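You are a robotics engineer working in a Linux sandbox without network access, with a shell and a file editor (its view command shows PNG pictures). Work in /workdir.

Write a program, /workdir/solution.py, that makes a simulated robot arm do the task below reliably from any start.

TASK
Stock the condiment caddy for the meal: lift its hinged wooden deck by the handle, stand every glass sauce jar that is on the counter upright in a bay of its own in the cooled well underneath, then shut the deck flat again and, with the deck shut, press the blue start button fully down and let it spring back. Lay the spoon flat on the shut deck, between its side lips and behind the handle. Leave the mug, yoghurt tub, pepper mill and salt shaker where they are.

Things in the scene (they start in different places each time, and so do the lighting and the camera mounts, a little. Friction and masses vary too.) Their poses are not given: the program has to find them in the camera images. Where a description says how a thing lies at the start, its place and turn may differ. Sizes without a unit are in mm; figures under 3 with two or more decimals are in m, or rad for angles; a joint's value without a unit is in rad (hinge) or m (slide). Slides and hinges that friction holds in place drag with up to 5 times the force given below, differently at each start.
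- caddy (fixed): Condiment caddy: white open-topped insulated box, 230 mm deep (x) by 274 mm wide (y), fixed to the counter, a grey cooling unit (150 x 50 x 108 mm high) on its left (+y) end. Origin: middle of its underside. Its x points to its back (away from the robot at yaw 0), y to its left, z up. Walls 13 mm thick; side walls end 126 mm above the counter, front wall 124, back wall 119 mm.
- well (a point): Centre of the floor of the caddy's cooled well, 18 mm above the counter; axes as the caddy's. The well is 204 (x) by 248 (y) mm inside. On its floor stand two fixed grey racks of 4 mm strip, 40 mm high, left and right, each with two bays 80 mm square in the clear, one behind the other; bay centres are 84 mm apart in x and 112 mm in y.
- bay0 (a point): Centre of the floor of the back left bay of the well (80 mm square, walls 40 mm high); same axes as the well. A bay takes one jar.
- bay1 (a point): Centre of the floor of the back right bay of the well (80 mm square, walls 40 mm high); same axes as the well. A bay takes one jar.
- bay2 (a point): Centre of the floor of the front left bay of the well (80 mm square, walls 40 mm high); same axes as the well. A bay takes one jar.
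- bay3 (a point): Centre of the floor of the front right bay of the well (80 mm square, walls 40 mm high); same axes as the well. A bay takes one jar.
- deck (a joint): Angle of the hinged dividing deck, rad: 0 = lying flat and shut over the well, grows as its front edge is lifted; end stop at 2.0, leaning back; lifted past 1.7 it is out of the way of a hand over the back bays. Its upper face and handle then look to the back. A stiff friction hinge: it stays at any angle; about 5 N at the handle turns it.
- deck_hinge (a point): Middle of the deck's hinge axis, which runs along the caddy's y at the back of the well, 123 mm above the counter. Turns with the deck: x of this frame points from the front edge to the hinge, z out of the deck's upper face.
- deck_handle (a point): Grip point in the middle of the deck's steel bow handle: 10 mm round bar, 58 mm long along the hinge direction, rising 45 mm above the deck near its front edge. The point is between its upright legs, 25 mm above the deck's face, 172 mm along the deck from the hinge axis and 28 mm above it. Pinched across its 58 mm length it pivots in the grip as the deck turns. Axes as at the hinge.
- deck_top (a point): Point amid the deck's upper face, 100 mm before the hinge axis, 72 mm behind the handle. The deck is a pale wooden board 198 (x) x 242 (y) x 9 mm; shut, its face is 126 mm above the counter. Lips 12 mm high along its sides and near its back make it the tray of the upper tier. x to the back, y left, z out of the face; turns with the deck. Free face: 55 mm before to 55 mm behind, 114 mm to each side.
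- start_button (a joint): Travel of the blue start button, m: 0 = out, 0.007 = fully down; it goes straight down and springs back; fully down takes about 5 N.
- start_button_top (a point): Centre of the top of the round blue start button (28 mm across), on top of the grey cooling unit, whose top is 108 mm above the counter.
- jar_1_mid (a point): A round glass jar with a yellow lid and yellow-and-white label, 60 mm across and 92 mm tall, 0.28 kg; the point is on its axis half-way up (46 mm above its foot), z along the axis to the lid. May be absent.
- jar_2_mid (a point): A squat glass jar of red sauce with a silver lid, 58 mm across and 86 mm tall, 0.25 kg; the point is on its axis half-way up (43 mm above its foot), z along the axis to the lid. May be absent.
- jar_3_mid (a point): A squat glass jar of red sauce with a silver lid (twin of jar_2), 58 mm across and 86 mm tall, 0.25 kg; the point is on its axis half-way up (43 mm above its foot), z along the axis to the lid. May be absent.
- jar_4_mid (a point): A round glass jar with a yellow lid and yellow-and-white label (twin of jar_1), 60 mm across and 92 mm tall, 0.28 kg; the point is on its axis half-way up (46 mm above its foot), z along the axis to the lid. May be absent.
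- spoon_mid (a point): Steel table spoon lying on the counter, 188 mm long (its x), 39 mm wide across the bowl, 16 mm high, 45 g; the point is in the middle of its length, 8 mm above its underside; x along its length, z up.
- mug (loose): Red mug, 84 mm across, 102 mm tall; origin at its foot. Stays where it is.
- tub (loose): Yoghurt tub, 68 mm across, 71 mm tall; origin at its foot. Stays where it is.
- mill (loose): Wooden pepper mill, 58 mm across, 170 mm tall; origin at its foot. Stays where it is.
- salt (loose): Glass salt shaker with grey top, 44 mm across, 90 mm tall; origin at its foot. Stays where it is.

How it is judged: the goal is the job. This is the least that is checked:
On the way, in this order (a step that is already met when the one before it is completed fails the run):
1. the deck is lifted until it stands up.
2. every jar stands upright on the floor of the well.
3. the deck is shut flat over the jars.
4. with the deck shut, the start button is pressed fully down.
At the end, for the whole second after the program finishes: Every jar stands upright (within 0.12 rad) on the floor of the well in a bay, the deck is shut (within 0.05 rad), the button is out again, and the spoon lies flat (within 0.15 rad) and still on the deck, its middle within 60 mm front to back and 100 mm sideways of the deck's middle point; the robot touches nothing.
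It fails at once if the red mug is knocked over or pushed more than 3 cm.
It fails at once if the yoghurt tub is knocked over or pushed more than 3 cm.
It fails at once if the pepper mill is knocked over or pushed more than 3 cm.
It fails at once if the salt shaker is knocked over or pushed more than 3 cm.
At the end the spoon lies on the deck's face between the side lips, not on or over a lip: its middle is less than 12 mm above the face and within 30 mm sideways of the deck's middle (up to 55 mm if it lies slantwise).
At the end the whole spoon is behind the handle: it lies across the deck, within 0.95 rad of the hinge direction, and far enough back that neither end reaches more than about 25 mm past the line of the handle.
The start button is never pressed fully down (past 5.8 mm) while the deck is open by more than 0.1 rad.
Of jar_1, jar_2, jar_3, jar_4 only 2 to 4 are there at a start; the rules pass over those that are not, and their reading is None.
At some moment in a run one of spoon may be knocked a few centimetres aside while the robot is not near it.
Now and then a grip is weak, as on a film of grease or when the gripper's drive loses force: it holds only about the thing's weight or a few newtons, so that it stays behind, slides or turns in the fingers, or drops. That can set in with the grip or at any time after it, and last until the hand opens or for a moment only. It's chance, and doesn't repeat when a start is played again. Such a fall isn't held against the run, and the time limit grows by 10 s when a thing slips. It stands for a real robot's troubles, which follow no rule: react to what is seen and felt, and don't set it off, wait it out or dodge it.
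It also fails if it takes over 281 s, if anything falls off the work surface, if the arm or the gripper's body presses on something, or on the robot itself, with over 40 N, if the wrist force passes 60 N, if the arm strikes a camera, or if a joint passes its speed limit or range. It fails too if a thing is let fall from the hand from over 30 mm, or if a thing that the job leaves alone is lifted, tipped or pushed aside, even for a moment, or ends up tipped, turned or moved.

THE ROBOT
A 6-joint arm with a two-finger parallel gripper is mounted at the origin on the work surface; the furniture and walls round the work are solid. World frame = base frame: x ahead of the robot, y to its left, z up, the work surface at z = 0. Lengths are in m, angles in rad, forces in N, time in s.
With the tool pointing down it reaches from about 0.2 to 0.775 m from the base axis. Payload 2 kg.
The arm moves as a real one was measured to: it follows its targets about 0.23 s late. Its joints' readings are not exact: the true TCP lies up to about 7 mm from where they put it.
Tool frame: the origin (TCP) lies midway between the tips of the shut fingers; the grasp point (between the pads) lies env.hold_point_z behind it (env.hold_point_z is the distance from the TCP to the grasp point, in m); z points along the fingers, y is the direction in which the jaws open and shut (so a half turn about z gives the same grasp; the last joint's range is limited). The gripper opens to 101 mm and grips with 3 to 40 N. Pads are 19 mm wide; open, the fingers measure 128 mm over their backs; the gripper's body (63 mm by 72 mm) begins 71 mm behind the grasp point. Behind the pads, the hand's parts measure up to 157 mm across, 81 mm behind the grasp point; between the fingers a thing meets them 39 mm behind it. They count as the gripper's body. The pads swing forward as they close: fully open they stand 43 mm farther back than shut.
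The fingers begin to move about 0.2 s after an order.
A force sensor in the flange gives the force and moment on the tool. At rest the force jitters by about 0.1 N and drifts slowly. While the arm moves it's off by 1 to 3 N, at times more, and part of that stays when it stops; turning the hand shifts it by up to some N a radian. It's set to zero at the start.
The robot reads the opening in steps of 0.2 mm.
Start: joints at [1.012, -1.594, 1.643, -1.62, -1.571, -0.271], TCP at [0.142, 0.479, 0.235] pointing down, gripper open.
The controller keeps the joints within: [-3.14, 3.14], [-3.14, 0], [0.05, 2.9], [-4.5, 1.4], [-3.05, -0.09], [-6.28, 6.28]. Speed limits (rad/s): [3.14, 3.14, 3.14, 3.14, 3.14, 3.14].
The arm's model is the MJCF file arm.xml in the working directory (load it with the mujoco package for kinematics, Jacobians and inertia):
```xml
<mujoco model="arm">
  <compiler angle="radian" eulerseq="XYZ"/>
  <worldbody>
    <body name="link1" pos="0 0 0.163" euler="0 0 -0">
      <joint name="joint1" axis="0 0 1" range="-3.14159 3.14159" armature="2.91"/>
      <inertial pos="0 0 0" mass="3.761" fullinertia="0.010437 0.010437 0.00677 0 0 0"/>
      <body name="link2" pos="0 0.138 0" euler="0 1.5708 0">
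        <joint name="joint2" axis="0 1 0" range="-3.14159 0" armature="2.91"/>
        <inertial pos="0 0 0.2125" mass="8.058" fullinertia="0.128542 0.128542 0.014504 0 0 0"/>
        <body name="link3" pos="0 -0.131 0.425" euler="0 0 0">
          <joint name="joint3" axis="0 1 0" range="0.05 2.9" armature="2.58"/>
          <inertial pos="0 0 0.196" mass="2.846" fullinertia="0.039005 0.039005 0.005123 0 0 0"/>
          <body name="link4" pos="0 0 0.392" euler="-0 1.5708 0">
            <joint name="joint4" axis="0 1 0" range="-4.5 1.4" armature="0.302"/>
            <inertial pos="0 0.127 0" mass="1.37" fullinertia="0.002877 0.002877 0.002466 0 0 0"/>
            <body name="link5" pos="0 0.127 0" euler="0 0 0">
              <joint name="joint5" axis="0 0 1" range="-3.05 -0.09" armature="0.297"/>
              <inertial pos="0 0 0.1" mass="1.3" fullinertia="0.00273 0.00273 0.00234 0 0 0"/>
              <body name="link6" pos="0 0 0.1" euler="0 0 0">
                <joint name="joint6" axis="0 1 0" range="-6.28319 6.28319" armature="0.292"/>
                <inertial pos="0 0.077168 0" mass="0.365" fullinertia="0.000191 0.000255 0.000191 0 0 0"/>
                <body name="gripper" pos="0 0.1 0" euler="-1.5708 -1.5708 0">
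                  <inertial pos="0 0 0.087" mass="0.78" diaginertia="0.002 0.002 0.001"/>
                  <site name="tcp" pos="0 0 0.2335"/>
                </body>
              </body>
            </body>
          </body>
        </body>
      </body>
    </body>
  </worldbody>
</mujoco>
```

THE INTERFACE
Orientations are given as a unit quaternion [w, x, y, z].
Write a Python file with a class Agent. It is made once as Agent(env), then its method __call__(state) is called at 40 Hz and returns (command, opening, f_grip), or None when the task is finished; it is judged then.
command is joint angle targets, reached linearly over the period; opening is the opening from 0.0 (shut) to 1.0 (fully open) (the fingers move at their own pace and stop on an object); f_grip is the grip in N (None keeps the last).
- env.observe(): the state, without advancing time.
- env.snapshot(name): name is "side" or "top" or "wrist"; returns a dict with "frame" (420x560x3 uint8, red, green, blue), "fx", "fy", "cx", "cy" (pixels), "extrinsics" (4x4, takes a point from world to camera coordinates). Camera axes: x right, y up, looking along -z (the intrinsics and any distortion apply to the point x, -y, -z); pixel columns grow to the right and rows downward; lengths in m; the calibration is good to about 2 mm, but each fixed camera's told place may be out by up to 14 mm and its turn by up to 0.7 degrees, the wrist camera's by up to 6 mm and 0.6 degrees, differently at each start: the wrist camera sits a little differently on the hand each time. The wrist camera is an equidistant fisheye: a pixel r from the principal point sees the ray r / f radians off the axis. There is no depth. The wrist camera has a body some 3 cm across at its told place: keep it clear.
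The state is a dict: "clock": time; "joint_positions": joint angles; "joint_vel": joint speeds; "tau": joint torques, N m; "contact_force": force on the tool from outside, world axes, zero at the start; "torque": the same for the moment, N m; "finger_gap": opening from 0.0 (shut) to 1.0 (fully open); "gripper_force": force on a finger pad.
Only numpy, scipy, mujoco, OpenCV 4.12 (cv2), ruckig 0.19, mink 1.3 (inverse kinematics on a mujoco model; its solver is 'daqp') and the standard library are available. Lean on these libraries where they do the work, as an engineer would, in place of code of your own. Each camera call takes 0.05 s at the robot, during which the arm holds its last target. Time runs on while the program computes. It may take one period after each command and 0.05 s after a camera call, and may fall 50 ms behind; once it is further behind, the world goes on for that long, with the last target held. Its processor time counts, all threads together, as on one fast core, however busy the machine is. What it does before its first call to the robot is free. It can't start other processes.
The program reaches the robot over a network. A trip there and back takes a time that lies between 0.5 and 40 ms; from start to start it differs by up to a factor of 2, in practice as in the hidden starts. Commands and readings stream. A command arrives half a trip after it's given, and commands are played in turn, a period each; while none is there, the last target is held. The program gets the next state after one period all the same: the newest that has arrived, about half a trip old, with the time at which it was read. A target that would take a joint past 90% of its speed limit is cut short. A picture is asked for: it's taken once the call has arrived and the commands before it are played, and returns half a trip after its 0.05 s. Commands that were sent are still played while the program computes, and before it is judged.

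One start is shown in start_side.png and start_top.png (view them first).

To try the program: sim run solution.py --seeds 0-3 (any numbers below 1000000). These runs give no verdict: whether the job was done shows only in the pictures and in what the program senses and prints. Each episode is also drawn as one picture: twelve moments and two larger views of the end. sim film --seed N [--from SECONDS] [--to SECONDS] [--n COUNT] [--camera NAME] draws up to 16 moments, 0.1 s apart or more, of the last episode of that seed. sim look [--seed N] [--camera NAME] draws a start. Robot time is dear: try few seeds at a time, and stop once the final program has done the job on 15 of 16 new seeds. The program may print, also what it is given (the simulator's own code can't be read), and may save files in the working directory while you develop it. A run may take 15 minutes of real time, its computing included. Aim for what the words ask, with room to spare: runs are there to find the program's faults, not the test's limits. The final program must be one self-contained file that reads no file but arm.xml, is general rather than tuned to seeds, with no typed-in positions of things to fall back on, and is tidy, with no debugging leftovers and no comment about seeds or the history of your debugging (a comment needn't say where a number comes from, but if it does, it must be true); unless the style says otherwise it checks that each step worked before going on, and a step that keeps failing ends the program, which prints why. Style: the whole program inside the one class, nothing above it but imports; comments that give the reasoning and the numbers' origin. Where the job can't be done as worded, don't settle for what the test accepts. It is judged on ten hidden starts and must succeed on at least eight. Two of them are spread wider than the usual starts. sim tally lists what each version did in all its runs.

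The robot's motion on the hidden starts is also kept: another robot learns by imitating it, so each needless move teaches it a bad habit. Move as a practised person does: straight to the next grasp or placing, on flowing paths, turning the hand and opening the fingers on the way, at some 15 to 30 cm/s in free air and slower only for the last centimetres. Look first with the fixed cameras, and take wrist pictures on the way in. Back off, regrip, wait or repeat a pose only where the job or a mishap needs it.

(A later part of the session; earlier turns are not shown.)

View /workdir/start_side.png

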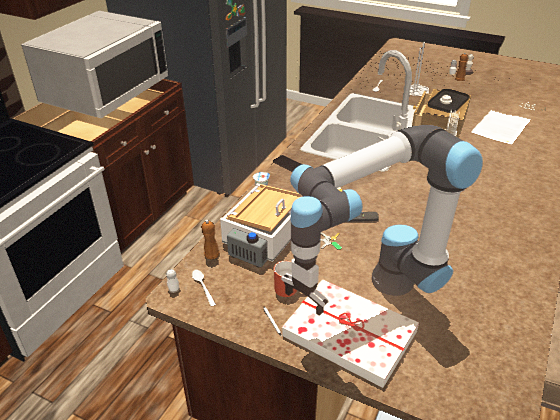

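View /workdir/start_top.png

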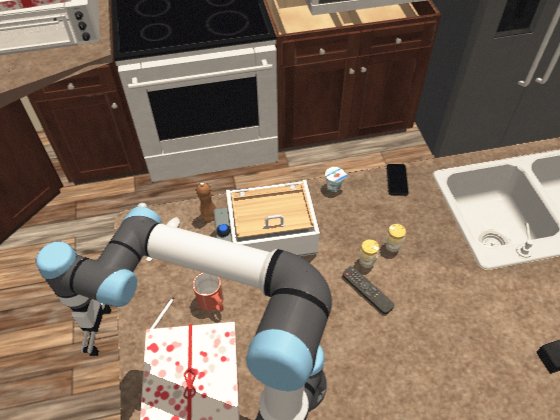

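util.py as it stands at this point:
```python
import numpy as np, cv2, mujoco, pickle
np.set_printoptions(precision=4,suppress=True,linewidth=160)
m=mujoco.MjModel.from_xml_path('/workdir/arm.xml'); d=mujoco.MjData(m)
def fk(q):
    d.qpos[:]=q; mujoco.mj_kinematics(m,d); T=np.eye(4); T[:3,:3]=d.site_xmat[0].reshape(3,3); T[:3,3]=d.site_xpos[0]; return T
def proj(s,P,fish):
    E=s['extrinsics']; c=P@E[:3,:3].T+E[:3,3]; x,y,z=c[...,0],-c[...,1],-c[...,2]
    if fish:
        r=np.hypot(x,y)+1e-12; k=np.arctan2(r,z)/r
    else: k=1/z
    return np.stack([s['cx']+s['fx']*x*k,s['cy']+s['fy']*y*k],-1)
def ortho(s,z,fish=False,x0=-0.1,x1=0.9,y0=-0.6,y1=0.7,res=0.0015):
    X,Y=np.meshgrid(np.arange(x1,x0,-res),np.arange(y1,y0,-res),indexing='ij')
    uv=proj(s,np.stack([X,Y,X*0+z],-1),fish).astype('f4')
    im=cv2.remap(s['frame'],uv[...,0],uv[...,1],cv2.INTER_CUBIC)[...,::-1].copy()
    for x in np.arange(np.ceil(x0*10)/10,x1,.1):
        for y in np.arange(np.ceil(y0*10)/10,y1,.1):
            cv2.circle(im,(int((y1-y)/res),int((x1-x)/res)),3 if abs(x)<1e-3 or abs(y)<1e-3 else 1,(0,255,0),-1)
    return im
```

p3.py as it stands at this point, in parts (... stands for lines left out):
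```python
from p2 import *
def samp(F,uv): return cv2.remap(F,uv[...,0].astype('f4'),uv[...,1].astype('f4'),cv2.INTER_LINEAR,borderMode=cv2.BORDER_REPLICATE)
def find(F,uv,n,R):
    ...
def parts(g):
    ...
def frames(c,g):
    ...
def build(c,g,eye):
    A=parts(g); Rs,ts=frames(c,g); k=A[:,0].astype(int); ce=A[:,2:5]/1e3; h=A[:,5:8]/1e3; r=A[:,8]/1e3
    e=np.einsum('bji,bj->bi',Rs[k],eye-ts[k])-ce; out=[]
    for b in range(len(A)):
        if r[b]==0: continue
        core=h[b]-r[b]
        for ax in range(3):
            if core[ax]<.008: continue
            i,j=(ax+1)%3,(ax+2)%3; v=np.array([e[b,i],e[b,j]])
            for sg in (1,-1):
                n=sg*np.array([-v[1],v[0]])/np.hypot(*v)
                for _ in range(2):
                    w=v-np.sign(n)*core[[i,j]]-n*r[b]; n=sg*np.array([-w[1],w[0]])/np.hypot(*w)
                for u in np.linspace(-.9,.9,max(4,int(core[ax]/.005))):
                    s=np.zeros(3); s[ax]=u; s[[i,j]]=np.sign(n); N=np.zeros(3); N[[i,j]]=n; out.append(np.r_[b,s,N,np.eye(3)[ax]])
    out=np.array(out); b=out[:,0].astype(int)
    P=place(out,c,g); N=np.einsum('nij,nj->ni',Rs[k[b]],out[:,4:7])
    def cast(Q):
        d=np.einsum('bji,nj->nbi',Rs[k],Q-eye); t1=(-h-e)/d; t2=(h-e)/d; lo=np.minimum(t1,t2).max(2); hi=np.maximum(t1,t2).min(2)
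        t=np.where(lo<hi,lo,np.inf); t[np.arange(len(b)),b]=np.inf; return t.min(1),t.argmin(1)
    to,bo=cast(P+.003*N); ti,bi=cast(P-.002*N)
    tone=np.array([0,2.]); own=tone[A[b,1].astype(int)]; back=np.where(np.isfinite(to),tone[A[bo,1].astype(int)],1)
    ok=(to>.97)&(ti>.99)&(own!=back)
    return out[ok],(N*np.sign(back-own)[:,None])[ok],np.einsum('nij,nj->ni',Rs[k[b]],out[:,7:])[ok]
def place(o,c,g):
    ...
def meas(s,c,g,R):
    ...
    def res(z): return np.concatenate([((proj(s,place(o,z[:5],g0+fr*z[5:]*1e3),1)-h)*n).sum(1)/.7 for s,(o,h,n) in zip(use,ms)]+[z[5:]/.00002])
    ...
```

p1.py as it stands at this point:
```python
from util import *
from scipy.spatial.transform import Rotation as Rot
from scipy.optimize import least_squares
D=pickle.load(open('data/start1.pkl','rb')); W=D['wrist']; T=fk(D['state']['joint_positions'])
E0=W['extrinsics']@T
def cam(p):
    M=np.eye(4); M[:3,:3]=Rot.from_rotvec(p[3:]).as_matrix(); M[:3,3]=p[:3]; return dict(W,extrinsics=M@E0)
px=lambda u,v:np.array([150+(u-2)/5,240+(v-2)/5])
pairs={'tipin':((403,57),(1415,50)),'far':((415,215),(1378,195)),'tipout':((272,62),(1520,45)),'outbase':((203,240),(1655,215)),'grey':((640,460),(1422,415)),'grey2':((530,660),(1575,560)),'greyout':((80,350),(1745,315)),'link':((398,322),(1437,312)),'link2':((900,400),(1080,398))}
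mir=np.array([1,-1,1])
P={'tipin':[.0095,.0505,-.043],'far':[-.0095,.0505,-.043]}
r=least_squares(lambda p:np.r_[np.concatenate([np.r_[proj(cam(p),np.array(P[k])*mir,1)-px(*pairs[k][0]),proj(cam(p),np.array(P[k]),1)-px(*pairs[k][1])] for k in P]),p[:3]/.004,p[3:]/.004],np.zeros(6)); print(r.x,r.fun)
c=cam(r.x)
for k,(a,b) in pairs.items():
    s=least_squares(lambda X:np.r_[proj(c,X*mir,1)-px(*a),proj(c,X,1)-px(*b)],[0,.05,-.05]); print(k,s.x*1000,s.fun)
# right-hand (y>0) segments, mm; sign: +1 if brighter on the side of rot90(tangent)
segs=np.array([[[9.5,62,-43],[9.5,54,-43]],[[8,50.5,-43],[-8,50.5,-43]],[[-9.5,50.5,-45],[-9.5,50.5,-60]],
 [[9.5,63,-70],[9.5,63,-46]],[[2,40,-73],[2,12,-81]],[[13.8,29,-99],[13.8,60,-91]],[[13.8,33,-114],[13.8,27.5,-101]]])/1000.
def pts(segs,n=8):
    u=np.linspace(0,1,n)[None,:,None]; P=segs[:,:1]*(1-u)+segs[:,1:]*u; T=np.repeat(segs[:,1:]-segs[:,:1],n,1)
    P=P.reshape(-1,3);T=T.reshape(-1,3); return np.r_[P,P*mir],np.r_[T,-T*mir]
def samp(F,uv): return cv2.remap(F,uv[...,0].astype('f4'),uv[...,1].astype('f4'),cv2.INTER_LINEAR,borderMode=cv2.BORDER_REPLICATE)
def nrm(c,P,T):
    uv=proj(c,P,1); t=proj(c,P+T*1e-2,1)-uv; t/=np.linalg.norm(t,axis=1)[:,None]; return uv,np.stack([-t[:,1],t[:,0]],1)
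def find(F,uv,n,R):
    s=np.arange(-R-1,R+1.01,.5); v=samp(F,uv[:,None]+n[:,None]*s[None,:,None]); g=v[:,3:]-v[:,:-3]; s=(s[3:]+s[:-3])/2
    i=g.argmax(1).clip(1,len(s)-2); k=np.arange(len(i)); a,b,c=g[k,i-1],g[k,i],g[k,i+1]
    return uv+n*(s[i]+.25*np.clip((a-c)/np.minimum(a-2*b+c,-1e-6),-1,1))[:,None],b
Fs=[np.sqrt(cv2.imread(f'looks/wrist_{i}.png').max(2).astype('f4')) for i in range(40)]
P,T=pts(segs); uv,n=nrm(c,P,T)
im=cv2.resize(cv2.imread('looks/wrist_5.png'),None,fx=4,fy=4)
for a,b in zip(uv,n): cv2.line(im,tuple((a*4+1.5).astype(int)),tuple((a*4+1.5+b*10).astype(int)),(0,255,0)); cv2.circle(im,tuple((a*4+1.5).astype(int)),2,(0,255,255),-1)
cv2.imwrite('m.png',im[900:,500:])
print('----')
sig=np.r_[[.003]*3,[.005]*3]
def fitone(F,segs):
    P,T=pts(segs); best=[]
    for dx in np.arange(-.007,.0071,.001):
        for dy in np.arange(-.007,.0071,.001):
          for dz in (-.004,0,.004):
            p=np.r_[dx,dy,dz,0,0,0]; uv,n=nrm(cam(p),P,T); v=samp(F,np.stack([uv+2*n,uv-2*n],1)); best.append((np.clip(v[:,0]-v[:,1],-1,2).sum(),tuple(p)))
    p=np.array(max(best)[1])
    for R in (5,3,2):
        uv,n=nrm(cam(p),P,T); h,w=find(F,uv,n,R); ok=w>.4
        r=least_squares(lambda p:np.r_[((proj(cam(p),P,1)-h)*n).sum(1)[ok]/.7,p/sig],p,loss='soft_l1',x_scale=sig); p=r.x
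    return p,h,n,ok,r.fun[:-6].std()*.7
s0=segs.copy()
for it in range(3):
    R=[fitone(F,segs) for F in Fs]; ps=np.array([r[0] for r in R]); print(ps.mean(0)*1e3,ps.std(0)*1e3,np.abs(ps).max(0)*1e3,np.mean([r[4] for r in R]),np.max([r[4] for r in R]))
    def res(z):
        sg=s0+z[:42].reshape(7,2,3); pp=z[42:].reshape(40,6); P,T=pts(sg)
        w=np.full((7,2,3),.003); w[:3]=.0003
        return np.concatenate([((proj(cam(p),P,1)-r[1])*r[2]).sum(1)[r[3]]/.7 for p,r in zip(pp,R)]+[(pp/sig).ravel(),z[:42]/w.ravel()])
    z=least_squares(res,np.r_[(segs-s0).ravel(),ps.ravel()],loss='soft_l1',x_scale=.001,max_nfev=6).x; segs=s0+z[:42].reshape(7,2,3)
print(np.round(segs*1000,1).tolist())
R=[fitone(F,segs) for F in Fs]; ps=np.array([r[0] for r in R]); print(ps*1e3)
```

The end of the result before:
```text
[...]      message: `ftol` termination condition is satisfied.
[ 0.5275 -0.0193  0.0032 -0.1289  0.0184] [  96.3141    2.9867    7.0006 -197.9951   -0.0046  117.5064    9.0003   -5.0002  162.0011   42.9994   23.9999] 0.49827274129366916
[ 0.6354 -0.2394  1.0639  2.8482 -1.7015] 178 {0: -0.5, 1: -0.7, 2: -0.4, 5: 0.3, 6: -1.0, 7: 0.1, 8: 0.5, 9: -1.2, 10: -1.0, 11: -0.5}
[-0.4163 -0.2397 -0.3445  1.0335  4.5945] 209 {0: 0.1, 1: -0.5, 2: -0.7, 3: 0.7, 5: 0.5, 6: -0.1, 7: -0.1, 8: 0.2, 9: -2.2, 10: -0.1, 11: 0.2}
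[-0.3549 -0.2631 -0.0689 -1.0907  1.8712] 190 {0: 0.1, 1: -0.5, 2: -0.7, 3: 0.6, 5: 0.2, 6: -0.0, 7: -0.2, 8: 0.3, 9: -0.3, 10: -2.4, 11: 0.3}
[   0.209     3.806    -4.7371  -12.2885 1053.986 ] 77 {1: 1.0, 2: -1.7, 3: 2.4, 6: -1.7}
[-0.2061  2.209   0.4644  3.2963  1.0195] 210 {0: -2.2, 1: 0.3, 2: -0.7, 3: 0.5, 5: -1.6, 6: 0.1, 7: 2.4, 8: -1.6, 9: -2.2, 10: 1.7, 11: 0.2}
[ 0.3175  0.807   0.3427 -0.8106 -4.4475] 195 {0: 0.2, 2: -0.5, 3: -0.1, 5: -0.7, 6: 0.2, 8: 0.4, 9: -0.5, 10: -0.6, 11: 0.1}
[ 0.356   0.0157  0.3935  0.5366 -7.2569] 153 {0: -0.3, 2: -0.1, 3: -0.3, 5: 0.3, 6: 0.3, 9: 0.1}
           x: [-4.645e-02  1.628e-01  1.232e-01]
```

```bash
cd /workdir; cat > part_head.py <<'E'
from collections import deque
from types import SimpleNamespace

import cv2
import mink
import mujoco
import numpy as np
import ruckig
from scipy.optimize import least_squares
from scipy.spatial.transform import Rotation


class Agent:
    """Stocks the condiment caddy: deck up, jars in, deck down, button, spoon.

    The job is a generator that yields once per control period. Strokes of the hand are
    laid over one another and run on by themselves, so corners are rounded, and a picture
    can be taken and its correction blended in while the hand is still on its way.
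    A hand pose is (x, y, z, yaw, pitch) of the TCP; pitch 0 points straight down.
    The hand works with its camera towards the robot, clear of the raised deck.
    """

    DT = 0.025
    LAG = 0.25          # the arm's 0.23 s and the network
    SPEED = 0.27        # in free air
    CREEP = 0.02        # feeling for a surface

    # The hand, from its data sheet.
    STROKE = 0.101
    LINK, LINK_REST = 0.055, 0.0576   # swinging link that gives 43 mm of retreat over the stroke

    # The caddy, in its own frame. The hinge's x and the button's place are not in the
    # description; they were measured in wrist pictures.
    RIM = 0.126
    FLOOR = 0.018
    HINGE = np.array([0.097, 0.0, 0.123])
    HANDLE = np.array([-0.172, 0.0, 0.028])      # from the hinge, turning with the deck
    HANDLE_WIDTH = 0.058
    BUTTON = np.array([-0.046, 0.162, 0.127])
    BAYS = ((-0.042, -0.056), (0.042, -0.056), (-0.042, 0.056), (0.042, 0.056))
    DECK_UP = 1.78      # past 1.7 it clears the hand; much further and it leans on the fingers

    # Rounded boxes that the caddy is recognised by, in mm: turns with the deck, is wood,
    # centre, half sizes, rounding.
    PARTS = np.array([
        [0, 0, 0, 130.5, 63, 115, 6.5, 63, 3],           # side walls
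        [0, 0, 0, -130.5, 63, 115, 6.5, 63, 3],
        [0, 0, -108.5, 0, 62, 6.5, 130, 62, 3],          # front wall
        [0, 0, 108.5, 0, 59.5, 6.5, 130, 59.5, 3],       # back wall
        [0, 0, 0, 0, 9, 108, 130, 9, 3],                 # floor
        [0, 0, -20, 162, 54, 75, 25, 54, 7],             # cooling unit
        [1, 1, -98.5, 0, -1.5, 99, 121, 4.5, 2],         # board
        [1, 1, -98.5, 117.5, 9, 93, 3.5, 6, 2],          # side lips
        [1, 1, -98.5, -117.5, 9, 93, 3.5, 6, 2],
        [1, 0, -172, 24, 24, 5, 5, 17, 5],               # handle
        [1, 0, -172, -24, 24, 5, 5, 17, 5],
        [1, 0, -172, 0, 43, 5, 23, 5, 5]])

    # Edges of the open hand's +y half in the tool frame, in mm, fitted to wrist pictures:
    # four of the pad, one of the black link, two of its grey cover.
    HAND_EDGES = np.array([
        [[9.5, 62.0, -43.0], [9.2, 54.0, -43.2]], [[8.0, 50.6, -43.2], [-8.0, 50.7, -43.0]],
        [[-9.4, 50.7, -45.0], [-9.5, 50.7, -60.0]], [[8.8, 63.8, -70.0], [8.8, 63.8, -46.0]],
        [[5.4, 40.6, -78.7], [6.0, 12.6, -85.4]], [[10.9, 28.6, -96.9], [10.7, 59.8, -90.4]],
        [[14.4, 31.9, -114.4], [14.4, 27.1, -101.2]]]) / 1000

    # Height and width from the description; the lid's radius was measured in pictures.
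    JARS = {"yellow": SimpleNamespace(height=0.092, width=0.060, lid=0.027),
            "red": SimpleNamespace(height=0.086, width=0.058, lid=0.028)}

    # Half outline of the spoon from its middle towards the bowl, in mm, measured in
    # pictures: place along it, half width, height.
    SPOON = np.array([[-93, 7, 8], [-75, 7, 8], [-50, 5.7, 8], [-25, 4.3, 8], [0, 3, 8], [22, 3, 8],
                      [33, 7, 8], [42, 15, 8], [52, 18.7, 8], [63, 19.5, 8], [75, 17.5, 8], [86, 12, 8],
                      [93, 3, 8]]) / 1000

E
cat > part_vision.py <<'E'
    # ------------------------------------------------------------------ pictures

    def _look(self, name):
        """A picture with its corrected pose and its colours as log ratios.

        Ratios do not change in shadow or with exposure. `warm` is about 0 on white, grey
        and steel, higher on the brown counter and higher again on wood.
        """
        raw = self.env.snapshot(name)
        r, g, b = cv2.split(cv2.LUT(raw["frame"], self.log_table))
        view = SimpleNamespace(
            name=name, told=raw["extrinsics"], focal=np.array([raw["fx"], raw["fy"]]),
            centre=np.array([raw["cx"], raw["cy"]]), warm=(r + g) / 2 - b, red=r - g,
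            yellow=g - b, light=cv2.max(cv2.max(r, g), b))
        self._correct(view, self.mount[name])
        return view

    @staticmethod
    def _correct(view, error):
        """Applies a mounting error (shift, rotation vector, in camera axes) to a view."""
        turn = cv2.Rodrigues(np.asarray(error[3:], float))[0]
        view.rot, view.shift = turn @ view.told[:3, :3], turn @ view.told[:3, 3] + error[:3]
        view.eye = -view.shift @ view.rot
        return view

    @staticmethod
    def _project(view, points):
        c = (points @ view.rot.T + view.shift) * (1, -1, -1)
        if view.name == "wrist":
            r = np.hypot(c[..., 0], c[..., 1]) + 1e-9
            scale = np.arctan2(r, c[..., 2]) / r
        else:
            scale = 1 / c[..., 2]
        return view.centre + view.focal * c[..., :2] * scale[..., None]

    @staticmethod
    def _sample(image, pixels):
        """Interpolated values at pixel positions; NaN outside the picture."""
        grid = pixels.astype(np.float32).reshape(len(pixels), -1, 2)
        values = cv2.remap(image, grid, None, cv2.INTER_LINEAR, borderValue=np.nan)
        return values.reshape(pixels.shape[:-1])

    def _plan_view(self, view, height, step, centre=(0.45, 0.0), half=(0.36, 0.72)):
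        """The view's channels on a level plane, less their medians (the counter's colour)."""
        x, y = (np.arange(c - h, c + h, step) for c, h in zip(centre, half))
        plan = SimpleNamespace(points=np.stack(np.broadcast_arrays(x[:, None], y, height), -1))
        pixels = self._project(view, plan.points)
        for name in ("warm", "red", "yellow", "light"):
            values = self._sample(getattr(view, name), pixels)
            setattr(plan, name, np.nan_to_num(values - self._counter(view, name)))
        return plan

    def _counter(self, view, channel):
        """The counter's value in a channel: the median over the arm's reach, black left out."""
        if not hasattr(view, "bare"):
            grid = np.mgrid[0.1:0.75:0.02, -0.6:0.6:0.02, 0:1].reshape(3, -1).T
            pixels = self._project(view, grid)
            pixels = pixels[self._sample(view.light, pixels) > 3.5]
            warm = self._sample(view.warm, pixels)
            # White and grey things can fill half the view; they all lie below the counter.
            low, high = np.percentile(warm, [10, 75])
            view.bare = pixels[warm > (low + high) / 2]
        return float(np.median(self._sample(getattr(view, channel), view.bare)))

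    @staticmethod
    def _peaks(score, floor, spacing, count):
        """Indices of the highest separate maxima of a score map."""
        score = score.copy()
        for _ in range(count):
            _, top, _, (j, i) = cv2.minMaxLoc(score)
            if top < floor:
                return
            yield i, j
            cv2.circle(score, (j, i), spacing, -np.inf, -1)

    @staticmethod
    def _spot_filter(image, step, inner, outer):
        """Mean within `inner` of each cell, less the mean of a ring outside `outer`."""
        n = int(outer / step) + 3
        r = np.hypot(*np.mgrid[-n:n + 1, -n:n + 1]) * step
        disc, ring = r <= inner, (r >= outer) & (r <= outer + 2 * step)
        return cv2.filter2D(image, -1, disc / disc.sum() - ring / ring.sum())

    def _normals(self, view, points, along, rising):
        """Pixels of model edge points and the unit normals there, pointing like `rising`."""
        pixels = self._project(view, points)
        tangent = self._project(view, points + 1e-3 * along) - pixels
        normal = tangent[:, ::-1] * (-1, 1) / np.linalg.norm(tangent, axis=1, keepdims=True)
        if rising is not None:
            side = np.sum((self._project(view, points + 1e-3 * rising) - pixels) * normal, axis=1)
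            normal *= np.sign(side)[:, None]
        return pixels, normal

    def _rise(self, image, pixels, normal, cap):
        """Mean rise of an image across edges; capped, so that no few strong ones decide."""
        rise = self._sample(image, pixels + 2 * normal) - self._sample(image, pixels - 2 * normal)
        return np.clip(np.nan_to_num(rise), -cap, cap).mean(axis=-1) / cap

    def _edges(self, image, pixels, normal, reach):
        """The steepest rise within `reach` pixels along each normal, and its size."""
        s = np.arange(-reach - 1, reach + 1.01, 0.5)
        values = self._sample(image, pixels[:, None] + normal[:, None] * s[:, None])
        rise = np.nan_to_num(values[:, 3:] - values[:, :-3])
        rows, best = np.arange(len(rise)), rise.argmax(axis=1).clip(1, len(s) - 5)
        a, b, c = (rise[rows, best + k] for k in (-1, 0, 1))
        offset = s[best] + 0.75 + 0.25 * np.clip((a - c) / np.minimum(a - 2 * b + c, -1e-6), -1, 1)
        return pixels + normal * offset[:, None], b

    def _fit(self, view, image, outline, pixels_of, start, prior, spread, reaches, least):
        """Pulls a model onto the edges of a picture.

        outline(x) gives the model's edge pixels and normals, pixels_of(x) the same points
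        for other parameters. Returns the parameters and the share of the points that were
        met. Yields between rounds, so that the arm keeps moving.
        """
        x, met = np.array(start, float), 0.0
        for reach in reaches:
            pixels, normal = outline(x)
            found, rise = self._edges(image, pixels, normal, reach)
            good = rise > least
            if image is not view.light:
                # In the hand's black the colour ratios are only noise.
                for side in (3, -3):
                    good &= self._sample(view.light, found + side * normal) > 3.4
            if good.sum() < 6:
                return x, 0.0

            def misses(z):
                miss = np.sum((pixels_of(prior + z * spread) - found) * normal, axis=1)[good]
                return np.concatenate([miss / (0.3 * reach), z])

            def loss(squares):
                # Cauchy on the edges, plain squares on the prior.
                rho = np.array([np.log1p(squares), 1 / (1 + squares), -1 / (1 + squares) ** 2])
                rho[:, -len(x):] = squares[-len(x):], np.ones(len(x)), np.zeros(len(x))
                return rho

            result = least_squares(misses, (x - prior) / spread, loss=loss, max_nfev=8, ftol=1e-3)
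            x = prior + result.x * spread
            met = np.sum(np.abs(result.fun[:-len(x)]) * 0.3 * reach < 1.5) / len(good)
            yield
        return x, met

    def _calibrate_wrist(self, view):
        """Finds the wrist camera's true mount from where it sees the open fingers."""
        ends = self.HAND_EDGES
        u = np.linspace(0, 1, 8)[:, None]
        points = (ends[:, :1] * (1 - u) + ends[:, 1:] * u).reshape(-1, 3)
        along = np.repeat(ends[:, 1] - ends[:, 0], len(u), axis=0)
        place, turn = self._tool()
        points = np.vstack([points, points * (1, -1, 1)]) @ turn.T + place
        along = np.vstack([along, along * (-1, 1, -1)]) @ turn.T

        def pixels_of(error):
            return self._project(self._correct(view, error), points)

        def outline(error):
            return self._normals(self._correct(view, error), points, along, None)

        # The told place may be out by 6 mm, which is a dozen pixels at the fingers.
        shifts = np.mgrid[-7:8, -7:8, -4:5:4].reshape(3, -1).T / 1000
        pixels = self._project(self._correct(view, np.zeros(6)), points + (shifts @ view.rot)[:, None])
        best = shifts[np.argmax(self._rise(view.light, pixels, outline(np.zeros(6))[1], 0.5))]
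        error, met = yield from self._fit(
            view, view.light, outline, pixels_of, np.r_[best, 0, 0, 0], np.zeros(6),
            np.repeat([0.003, 0.005], 3), (4, 2), 0.1)
        if met > 0.6:
            self.mount["wrist"] = error
        return met > 0.6

    # ------------------------------------------------------------------ the caddy

    def _frames(self, caddy):
        """Rotations and origins of the box and the deck; caddy = x, y, z, yaw, deck angle."""
        box = cv2.Rodrigues(np.array([0, 0, caddy[3]]))[0]
        deck = box @ cv2.Rodrigues(np.array([0, caddy[4], 0]))[0]
        return np.array([box, deck]), np.array([caddy[:3], caddy[:3] + box @ self.HINGE])

    def _to_world(self, point):
        turns, origins = self._frames(self.caddy)
        return turns[0] @ point + origins[0]

    def _to_caddy(self, points):
        turns, origins = self._frames(self.caddy)
        return (points - origins[0]) @ turns[0]

    def _caddy_outline(self, view, caddy):
        """Visible points of the caddy's outlines at which white or steel meets wood or counter.

        Returns whether each is on the deck, its place in that frame, and in the world the
        edge's direction and the side to which the colour gets warmer.
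        """
        on_deck, wood = self.PARTS[:, 0].astype(int), self.PARTS[:, 1]
        centre, half, rounding = (self.PARTS[:, k] / 1000 for k in (slice(2, 5), slice(5, 8), 8))
        turns, origins = (a[on_deck] for a in self._frames(caddy))
        eye = np.einsum("bji,bj->bi", turns, view.eye - origins) - centre
        rows = []
        for b, core in enumerate(half - rounding[:, None]):
            for axis in np.eye(3)[core > 0.008]:
                length = core @ axis
                steps = np.linspace(-0.9, 0.9, max(5, int(length / 0.006)))[:, None] * length * axis
                for side in (1, -1):
                    # The edge that the line of sight grazes on this side of the box.
                    graze = side * self._cross(axis, eye[b])
                    graze = side * self._cross(axis, eye[b] - np.sign(graze) * core)
                    graze /= np.linalg.norm(graze)
                    edge = centre[b] + np.sign(graze) * core + graze * rounding[b] + steps
                    rows.append(np.hstack([edge, np.tile([*axis, *graze, b], (len(edge), 1))]))
        rows = np.vstack(rows)
        part = rows[:, 9].astype(int)
        points, along, outward = (np.einsum("nij,nj->ni", turns[part], rows[:, k:k + 3]) for k in (0, 3, 6))
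        points += origins[part]

        def first_hit(targets):
            rays = np.einsum("bji,nj->nbi", turns, targets - view.eye)
            a, b = (-half - eye) / rays, (half - eye) / rays
            enter, leave = np.minimum(a, b).max(axis=2), np.maximum(a, b).min(axis=2)
            enter[enter > leave] = np.inf
            enter[np.arange(len(part)), part] = np.inf
            return enter.min(axis=1), enter.argmin(axis=1)

        beyond, backdrop = first_hit(points + 0.003 * outward)
        step = np.where(np.isfinite(beyond), wood[backdrop], 0.5) - wood[part]
        keep = (step != 0) & (beyond > 0.97) & (first_hit(points - 0.002 * outward)[0] > 0.99)
        return on_deck[part][keep], rows[keep, :3], along[keep], (outward * np.sign(step)[:, None])[keep]

    @staticmethod
    def _cross(a, b):
        return np.array([a[1] * b[2] - a[2] * b[1], a[2] * b[0] - a[0] * b[2], a[0] * b[1] - a[1] * b[0]])

    def _caddy_points(self, caddy, on_deck, local):
        turns, origins = self._frames(caddy)
        return np.einsum("nij,nj->ni", turns[on_deck], local) + origins[on_deck]

    def _caddy_match(self, view, caddy, shifts):
        """How well the caddy's outlines meet the picture, for each of some shifts."""
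        on_deck, local, along, rising = self._caddy_outline(view, caddy)
        points = self._caddy_points(caddy, on_deck, local)
        normal = self._normals(view, points, along, rising)[1]
        return self._rise(view.warm, self._project(view, points + shifts[:, None]), normal, 0.15)

    def _fit_caddy(self, view, caddy, caddy_spread, mount_spread, reaches):
        """Fits the caddy and the view's mount, each as far as its spread allows."""
        model = []

        def outline(x):
            model[:] = self._caddy_outline(self._correct(view, x[5:]), x[:5])
            return self._normals(view, self._caddy_points(x[:5], *model[:2]), *model[2:])

        def pixels_of(x):
            return self._project(self._correct(view, x[5:]), self._caddy_points(x[:5], *model[:2]))

        start = np.r_[caddy, self.mount[view.name]]
        spread = np.r_[caddy_spread, np.repeat(mount_spread, 3)] + 1e-6
        x, met = yield from self._fit(view, view.warm, outline, pixels_of, start, start, spread, reaches, 0.06)
        self._correct(view, x[5:])
        return x[:5], x[5:], met

    def _spot_caddy(self, top):
        """The caddy's rough pose from above: a wooden board in a white frame."""
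        step = 0.006
        plan = self._plan_view(top, self.RIM, step)
        image = np.clip(plan.yellow, -0.15, 0.15)
        x, y = np.mgrid[-31:32, -31:32] * step
        best = -np.inf, None
        for yaw in np.arange(-0.8, 0.81, 0.08):
            u, v = x * np.cos(yaw) + y * np.sin(yaw), np.abs(y * np.cos(yaw) - x * np.sin(yaw))
            board = (u > -0.04) & (u < 0.09) & (v < 0.115)   # less the front, which lifts when ajar
            frame = (np.abs(u) < 0.115) & (v < 0.137) & ((np.abs(u) > 0.102) | (v > 0.124))
            score = cv2.filter2D(image, -1, board / board.sum() - frame / frame.sum())
            _, high, _, (j, i) = cv2.minMaxLoc(score)
            if high > best[0]:
                best = high, np.r_[plan.points[i, j, :2], 0, yaw, 0]
        return best[1]

    def _search_caddy(self, view, caddy, radius, step, angles):
        """The best match among shifts within a radius and some deck angles."""
        shifts = np.mgrid[-radius:radius + 1e-6:step, -radius:radius + 1e-6:step, 0:1].reshape(3, -1).T
        best = -np.inf, None
        for angle in angles:
            score = self._caddy_match(view, np.r_[caddy[:4], angle], shifts)
            if score.max() > best[0]:
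                best = score.max(), np.r_[caddy[:3] + shifts[score.argmax()], caddy[3], angle]
            yield
        return best[1]

    # ------------------------------------------------------------------ jars and spoon

    def _fit_lid(self, view, kind, centre, reaches, lift_spread=0.001):
        """Fits a lid's outline; returns the centre of its top and the share of edge met."""
        angle = np.linspace(0, 2 * np.pi, 40, endpoint=False)
        outward = np.stack([np.cos(angle), np.sin(angle), 0 * angle], axis=1)
        along = np.stack([-np.sin(angle), np.cos(angle), 0 * angle], axis=1)
        rim = outward * self.JARS[kind].lid
        # On the camera's side the outline is the foot of the lid's skirt.
        rim[:, 2] = np.where(np.sum((view.eye - centre - rim) * outward, axis=1) > 0, -0.010, -0.001)
        image, rising = (view.yellow, -outward) if kind == "yellow" else (view.warm + view.red, outward)
        return (yield from self._fit(
            view, image, lambda x: self._normals(view, x + rim, along, rising),
            lambda x: self._project(view, x + rim), centre, centre,
            np.array([0.02, 0.02, lift_spread]), reaches, 0.06))

    def _spot_jars(self, view, foot, centre=(0.45, 0.0), half=(0.36, 0.72)):
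        """The jars that stand at height `foot` in a view, found by their lids."""
        step = 0.004
        plan = self._plan_view(view, foot + 0.084, step, centre, half)
        yield
        # A yellow lid is yellower than any wood without being redder; silver is pale and cool.
        likeness = {"yellow": np.clip((plan.yellow - plan.red - 0.1) / 0.25, 0, 1),
                    "red": np.clip(-(plan.warm + plan.red) / 0.3, 0, 1) * (plan.light > -0.6)}
        jars = []
        for kind, image in likeness.items():
            score = self._spot_filter(image, step, 0.025, 0.034)
            for i, j in self._peaks(score, 0.4, 12, 7):
                top = np.r_[plan.points[i, j, :2], foot + self.JARS[kind].height]
                if kind == "red" and not self._holds_sauce(view, top):
                    continue
                reach = max(2.0, 0.007 * view.focal[0] / np.linalg.norm(view.eye - top))
                top, met = yield from self._fit_lid(view, kind, top, (reach, 2))
                if met > 0.55:
                    jars.append(SimpleNamespace(kind=kind, at=top[:2], met=met))
        return jars

    def _holds_sauce(self, view, top):
        """Tells a silver lid from other pale round things: red under it, and no print on it."""
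        disc = np.mgrid[-16:17:4, -16:17:4, 0:1].reshape(3, -1).T / 1000
        lid = self._sample(view.warm, self._project(view, top + disc))
        if not np.std(lid) < 0.12:
            return False
        bearing = np.arctan2(*(view.eye - top)[1::-1]) + np.linspace(-1.1, 1.1, 9)[:, None]
        side = np.stack(np.broadcast_arrays(0.027 * np.cos(bearing), 0.027 * np.sin(bearing),
                                            np.linspace(-0.07, -0.02, 8)), -1)
        red = self._sample(view.red, self._project(view, top + side))
        return np.mean(red > self._counter(view, "red") + 0.1) > 0.15

    def _spoon_shape(self):
        """Points round the spoon's outline, their directions and outward normals."""
        half = self.SPOON
        loop = np.vstack([half, half[::-1] * (1, -1, 1), half[:1]])
        along = np.diff(loop, axis=0)
        points = (loop[:-1, None] + along[:, None] * np.array([[0.25], [0.75]])).reshape(-1, 3)
        along = np.repeat(along / np.linalg.norm(along, axis=1, keepdims=True), 2, axis=0)
        return points, along, np.cross((0, 0, 1), along)

    def _spot_spoon(self, view, level, centre=(0.45, 0.0), half=(0.36, 0.72)):
        """The spoon on a level surface: its middle and the bearing of its bowl, or None.

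        Pale spots of the bowl's size are tried with the handle in every direction.
        """
        step = 0.003
        plan = self._plan_view(view, level + 0.008, step, centre, half)
        yield
        steel = np.clip(-plan.warm / 0.2, 0, 1) * (plan.light > -0.9)
        points, along, outward = self._spoon_shape()
        spine = np.c_[np.linspace(-0.088, 0.088, 30), np.zeros((30, 2))]
        probes = np.vstack([spine, points - 0.004 * outward * (points[:, :1] > 0.035), points + 0.007 * outward])
        weights = np.r_[np.full(30, 1 / 30), (points[:, 0] > 0.035) / 48, np.full(len(points), -1.5 / len(points))]
        yaws = np.arange(0, 2 * np.pi, 0.04)
        bowl = np.array([0.062, 0, 0])
        offsets = np.einsum("aij,nj->ani", Rotation.from_euler("z", yaws[:, None]).as_matrix(), probes - bowl)
        best = 0.6, None
        for i, j in self._peaks(self._spot_filter(steel, step, 0.018, 0.032), 0.3, 5, 14):
            score = np.nan_to_num(self._sample(steel, offsets[..., 1::-1] / step + (j, i))) @ weights
            if score.max() > best[0]:
                yaw = yaws[score.argmax()]
                middle = plan.points[i, j, :2] - bowl[0] * np.array([np.cos(yaw), np.sin(yaw)])
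                best = score.max(), np.r_[middle, level, yaw]
        yield
        if best[1] is None:
            return None

        def turn(x):
            return cv2.Rodrigues(np.array([0, 0, x[3]]))[0].T

        reach = max(2.0, 0.006 * view.focal[0] / np.linalg.norm(view.eye - best[1][:3]))
        spoon, met = yield from self._fit(
            view, view.warm,
            lambda x: self._normals(view, x[:3] + points @ turn(x), along @ turn(x), outward @ turn(x)),
            lambda x: self._project(view, x[:3] + points @ turn(x)),
            best[1], best[1], np.array([0.01, 0.01, 0.001, 0.1]), (reach, 2), 0.05)
        return spoon if met > 0.5 else None
E
cat > off.py <<'E'
from util import *
import time
def load():
    ns={}; exec(open('/workdir/part_head.py').read()+open('/workdir/part_vision.py').read(),ns); return ns['Agent']
class Env:
    def snapshot(s,n): return s.shot
def mk():
    a=load()(); a.env=Env(); a.log_table=np.log(np.arange(256,dtype='f4')+8); a.mount={n:np.zeros(6) for n in ('top','side','wrist')}; return a
def view(a,s,n=None): a.env.shot=s; return a._look(n or s['name'])
TM=[]
def run(g):
    while True:
        t=time.process_time()
        try: next(g); TM.append(time.process_time()-t)
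        except StopIteration as e: TM.append(time.process_time()-t); return e.value
cv2.setNumThreads(1)
E
cat > t1.py <<'E'
from off import *
a=mk(); D=pickle.load(open('data/start1.pkl','rb')); T=fk(D['state']['joint_positions']); a._tool=lambda:(T[:3,3],T[:3,:3])
ims=[]
for i in range(40):
    ld=lambda n:dict(D[n],frame=cv2.imread(f'looks/{n}_{i}.png')[...,::-1].copy(),name=n)
    a.mount['wrist']=np.zeros(6); ok=run(a._calibrate_wrist(view(a,ld('wrist'))))
    s=ld('top'); v=view(a,s); t=time.process_time(); c0=a._spot_caddy(v); t=time.process_time()-t
    c=run(a._search_caddy(v,c0,.012,.004,np.arange(0,.61,.1)))
    c,_,met=run(a._fit_caddy(v,c,[.02,.02,0,.1,.1],[0,0],(3,2)))
    J=run(a._spot_jars(v,0)); sp=run(a._spot_spoon(view(a,ld('side')),0))
    print(i,ok,(a.mount['wrist']*1e3).round(1),c.round(3),round(met,2),[(j.kind[0],round(float(j.met),2)) for j in J],sp if sp is None else sp.round(2))
    im=cv2.resize(s['frame'][...,::-1],None,fx=1.5,fy=1.5)
    od,l,_,_=a._caddy_outline(v,c)
    for p in a._project(v,a._caddy_points(c,od,l)): im[int(p[1]*1.5+.75),int(p[0]*1.5+.75)]=(255,0,0)
    for j in J: cv2.circle(im,tuple((a._project(v,np.r_[j.at,.09])*1.5+.5).astype(int).tolist()),3,(0,160,0) if j.kind=='yellow' else (0,0,255),-1)
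    ims.append(im[230:420,300:660])
print(t,np.percentile(TM,[50,90,99,100]))
cv2.imwrite('m.png',np.vstack([np.hstack(ims[i*5:i*5+5]) for i in range(8)]))
E
python t1.py
```

View /workdir/m.png

```text
0 True [ 3.4 -3.3  1.6 -4.   6.   5.9] [ 0.542 -0.025  0.    -0.152  0.149] 0.8 [('y', 0.93), ('r', 0.8), ('r', 0.93)] [0.41 0.38 0.   2.48]
1 True [-3.1 -2.4  1.1 -3.4  1.9  4.5] [0.566 0.035 0.    0.173 0.018] 0.81 [('y', 0.93), ('y', 0.95)] [ 0.6   0.31 -0.    3.58]
2 True [ 1.  -4.  -1.  -2.6 -4.9 -3.6] [ 0.547 -0.01  -0.    -0.1    0.027] 0.81 [('y', 0.95), ('y', 0.97), ('r', 1.0), ('r', 0.95)] [ 0.47  0.39 -0.    3.26]
3 True [ 1.3 -0.   3.4 -4.7  3.   3.1] [ 0.534 -0.017 -0.     0.031  0.008] 0.85 [('y', 0.97), ('r', 1.0)] [ 0.55  0.33 -0.    0.97]
4 True [ 0.5  2.4 -3.4 -2.5 -1.   7.1] [ 0.539  0.011  0.    -0.093  0.09 ] 0.81 [('y', 0.9), ('r', 0.97)] [0.54 0.32 0.   0.05]
5 True [ 2.2  4.2 -0.4  1.2 -1.1 -3. ] [ 0.538  0.021 -0.    -0.054  0.209] 0.76 [('y', 0.95), ('r', 0.97)] [0.6  0.27 0.   2.45]
6 True [ 2.7 -1.   5.  -4.5  1.2  4.6] [ 0.573 -0.005 -0.    -0.07   0.014] 0.84 [('y', 0.97), ('r', 0.97), ('r', 0.97)] [0.54 0.29 0.   6.26]
7 True [-1.6  0.1  2.  -7.3 -3.4  5.8] [ 0.553  0.047  0.    -0.02   0.127] 0.79 [('y', 0.95), ('r', 1.0)] [0.43 0.3  0.   3.28]
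8 True [-1.8 -1.6  1.7 -3.7 -4.6 -4.7] [ 0.526  0.033 -0.     0.12   0.163] 0.74 [('y', 0.93), ('y', 0.95), ('r', 0.95), ('r', 0.97)] [0.33 0.44 0.   0.11]
9 True [ 2.7 -1.5  2.7  5.3 -3.3  1.1] [ 0.553 -0.024 -0.     0.035  0.211] 0.8 [('y', 0.95), ('y', 0.9), ('r', 0.97), ('r', 1.0)] [ 0.54  0.34 -0.    1.5 ]
10 True [-2.6 -2.7 -2.8 -1.3  4.   4.7] [ 0.548  0.013 -0.    -0.058  0.097] 0.79 [('y', 0.95), ('y', 0.93)] [0.48 0.34 0.   6.05]
11 True [ 1.2 -4.  -2.4 -2.6 -9.  -1.7] [ 0.52  -0.006  0.    -0.162  0.198] 0.78 [('y', 0.93), ('y', 0.93), ('r', 0.93), ('r', 0.95)] [0.39 0.37 0.   2.27]
12 True [ 1.   0.9  5.  -3.1  3.9 -0.1] [ 0.533  0.031 -0.    -0.134  0.102] 0.8 [('y', 0.9), ('y', 0.93), ('r', 1.0), ('r', 0.97)] [0.38 0.4  0.   3.42]
13 True [ 3.  -1.8  3.6  4.8 -5.6 -1.4] [ 0.588  0.01   0.    -0.062  0.176] 0.79 [('y', 1.0), ('r', 1.0), ('r', 0.95)] [ 0.51  0.38  0.   -0.04]
14 True [ 2.7 -3.2  1.2  0.9  3.3  1.1] [ 0.538 -0.006 -0.     0.11   0.073] 0.81 [('y', 0.93), ('y', 0.97), ('r', 1.0)] [ 0.53  0.32 -0.    1.27]
15 True [-4.1  0.7  4.5 -7.8  3.5  0.9] [ 0.545  0.012  0.    -0.154  0.079] 0.8 [('y', 0.95), ('y', 0.93), ('r', 0.97), ('r', 0.95)] [0.52 0.3  0.   6.14]
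16 True [-0.6 -3.6  3.1 -3.9 -3.3 -1.8] [ 0.556 -0.01  -0.    -0.059  0.128] 0.81 [('y', 0.95), ('y', 0.95), ('r', 0.97), ('r', 1.0)] [0.51 0.36 0.   4.83]
17 True [-0.6  2.2  5.5 -1.1 -3.6 -5.2] [ 0.571 -0.018  0.    -0.01   0.069] 0.83 [('y', 0.93), ('y', 0.93), ('r', 0.95)] [0.54 0.28 0.   2.42]
18 True [ 1.9 -4.3  3.8 -3.9  0.3 -4.4] [ 0.551 -0.001 -0.    -0.147  0.139] 0.8 [('y', 0.93), ('r', 1.0)] [ 0.45  0.25 -0.    3.44]
19 True [-1.8 -2.5  0.7  5.6  1.6 -6.5] [ 0.524  0.031 -0.    -0.125  0.109] 0.77 [('y', 0.93), ('r', 0.97)] [ 0.53  0.38 -0.    1.37]
20 True [ 1.2  0.1  3.  -5.4  1.5  3.1] [0.539 0.013 0.    0.049 0.186] 0.83 [('y', 1.0), ('y', 0.97), ('r', 0.93), ('r', 0.97)] [ 0.45  0.32 -0.    1.4 ]
21 True [-0.1  1.2  2.8 -0.6 -6.7  0.9] [ 0.547  0.016 -0.    -0.152  0.1  ] 0.8 [('y', 0.95), ('y', 0.93), ('r', 0.97), ('r', 1.0)] [0.36 0.41 0.   5.57]
22 True [ 0.9 -2.1 -1.5  1.2 -3.   5.8] [ 0.529 -0.019 -0.     0.019  0.118] 0.83 [('y', 0.95), ('y', 0.95), ('r', 1.0), ('r', 1.0)] [0.51 0.39 0.   0.15]
23 True [ 1.  -2.2  5.1 -5.3 -3.4 -3.3] [ 0.561  0.026 -0.    -0.121  0.161] 0.8 [('y', 0.97), ('y', 0.97)] [ 0.41  0.39 -0.    1.65]
24 True [-3.5  4.5  0.3  1.1  2.6  4.6] [ 0.552 -0.015  0.    -0.006  0.084] 0.82 [('y', 0.93), ('y', 0.93), ('r', 0.97), ('r', 0.95)] [0.42 0.31 0.   4.  ]
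25 True [-2.4 -3.2  0.8  1.   4.9  4.9] [ 0.542 -0.012 -0.    -0.04   0.072] 0.79 [('y', 0.95), ('y', 0.95), ('r', 0.97), ('r', 0.97)] [0.53 0.3  0.   4.58]
26 True [ 0.4 -4.5  0.9 -5.3  5.  -3.6] [ 0.55  -0.009 -0.     0.043  0.132] 0.82 [('y', 1.0), ('y', 0.95), ('r', 0.93), ('r', 0.97)] [0.61 0.29 0.   5.01]
27 True [ 3.2  0.2 -0.9  1.7 -7.5  1.7] [ 0.562  0.008 -0.    -0.066  0.198] 0.8 [('y', 0.95), ('r', 1.0), ('r', 0.97)] [ 0.42  0.27 -0.    1.28]
28 True [-2.3  2.  -0.4  5.3 -3.6 -0.5] [ 0.541  0.044 -0.    -0.113  0.229] 0.79 [('y', 0.97), ('r', 1.0)] [0.37 0.26 0.   0.59]
29 True [ 1.  -4.2  2.8 -0.2 -0.1  9.4] [ 0.504  0.    -0.    -0.086  0.082] 0.79 [('y', 0.95), ('r', 0.78), ('r', 0.85)] [0.44 0.29 0.   3.38]
30 True [ 1.6 -3.6 -2.1  4.9  5.1  2.7] [ 0.538 -0.008 -0.    -0.003  0.075] 0.78 [('y', 0.93), ('r', 1.0)] [ 0.57  0.34 -0.    3.14]
31 True [ 4.2  2.7  2.3 -1.5 -7.5 -5.9] [ 0.565 -0.012 -0.    -0.003  0.162] 0.81 [('y', 0.97), ('y', 0.95)] [ 0.51  0.39 -0.    1.12]
32 True [ 1.  -0.3  3.5 -2.   5.1 -5.2] [ 0.535  0.014 -0.    -0.039  0.038] 0.8 [('r', 1.0), ('r', 1.0)] [0.59 0.34 0.   2.88]
33 True [ 1.7  4.7  1.6  2.9  3.1 -5.4] [ 0.509 -0.005 -0.    -0.106  0.078] 0.8 [('y', 0.95), ('r', 0.8)] [0.58 0.37 0.   4.26]
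34 True [-2.6 -3.7  0.6 -2.9 -6.7  0.9] [0.545 0.022 0.    0.079 0.106] 0.79 [('y', 1.0), ('y', 0.95), ('r', 0.97), ('r', 0.97)] [ 0.36  0.39 -0.    2.03]
35 True [ 2.2 -2.5 -4.1 -2.7  3.2  7.2] [ 0.544  0.001 -0.     0.135  0.044] 0.83 [('y', 0.95), ('r', 1.0)] [ 0.58  0.3  -0.    0.97]
36 True [ 3.2  0.1 -1.5  6.2  1.5  2.7] [ 0.529 -0.02  -0.    -0.053  0.063] 0.79 [('y', 0.93), ('y', 0.95), ('r', 1.0)] [0.42 0.41 0.   3.49]
37 True [-1.2 -1.4 -3.   3.3 -3.6 -1.3] [ 0.55   0.001 -0.     0.045  0.17 ] 0.83 [('y', 0.93), ('y', 0.93)] [0.56 0.4  0.   4.69]
38 True [ 2.1 -3.1  1.8 -2.5  0.5 -3.7] [ 0.533 -0.02  -0.     0.     0.09 ] 0.82 [('y', 0.95), ('y', 0.95), ('r', 0.97)] [0.41 0.3  0.   4.8 ]
39 True [ 3.2  2.3  1.3 -3.6 -0.1  4.5] [ 0.56  -0.009 -0.    -0.066  0.024] 0.84 [('y', 0.93), ('y', 0.93), ('r', 1.0)] [0.52 0.3  0.   3.85]
0.03496598700000053 [0.0031 0.0088 0.0123 0.0129]
```

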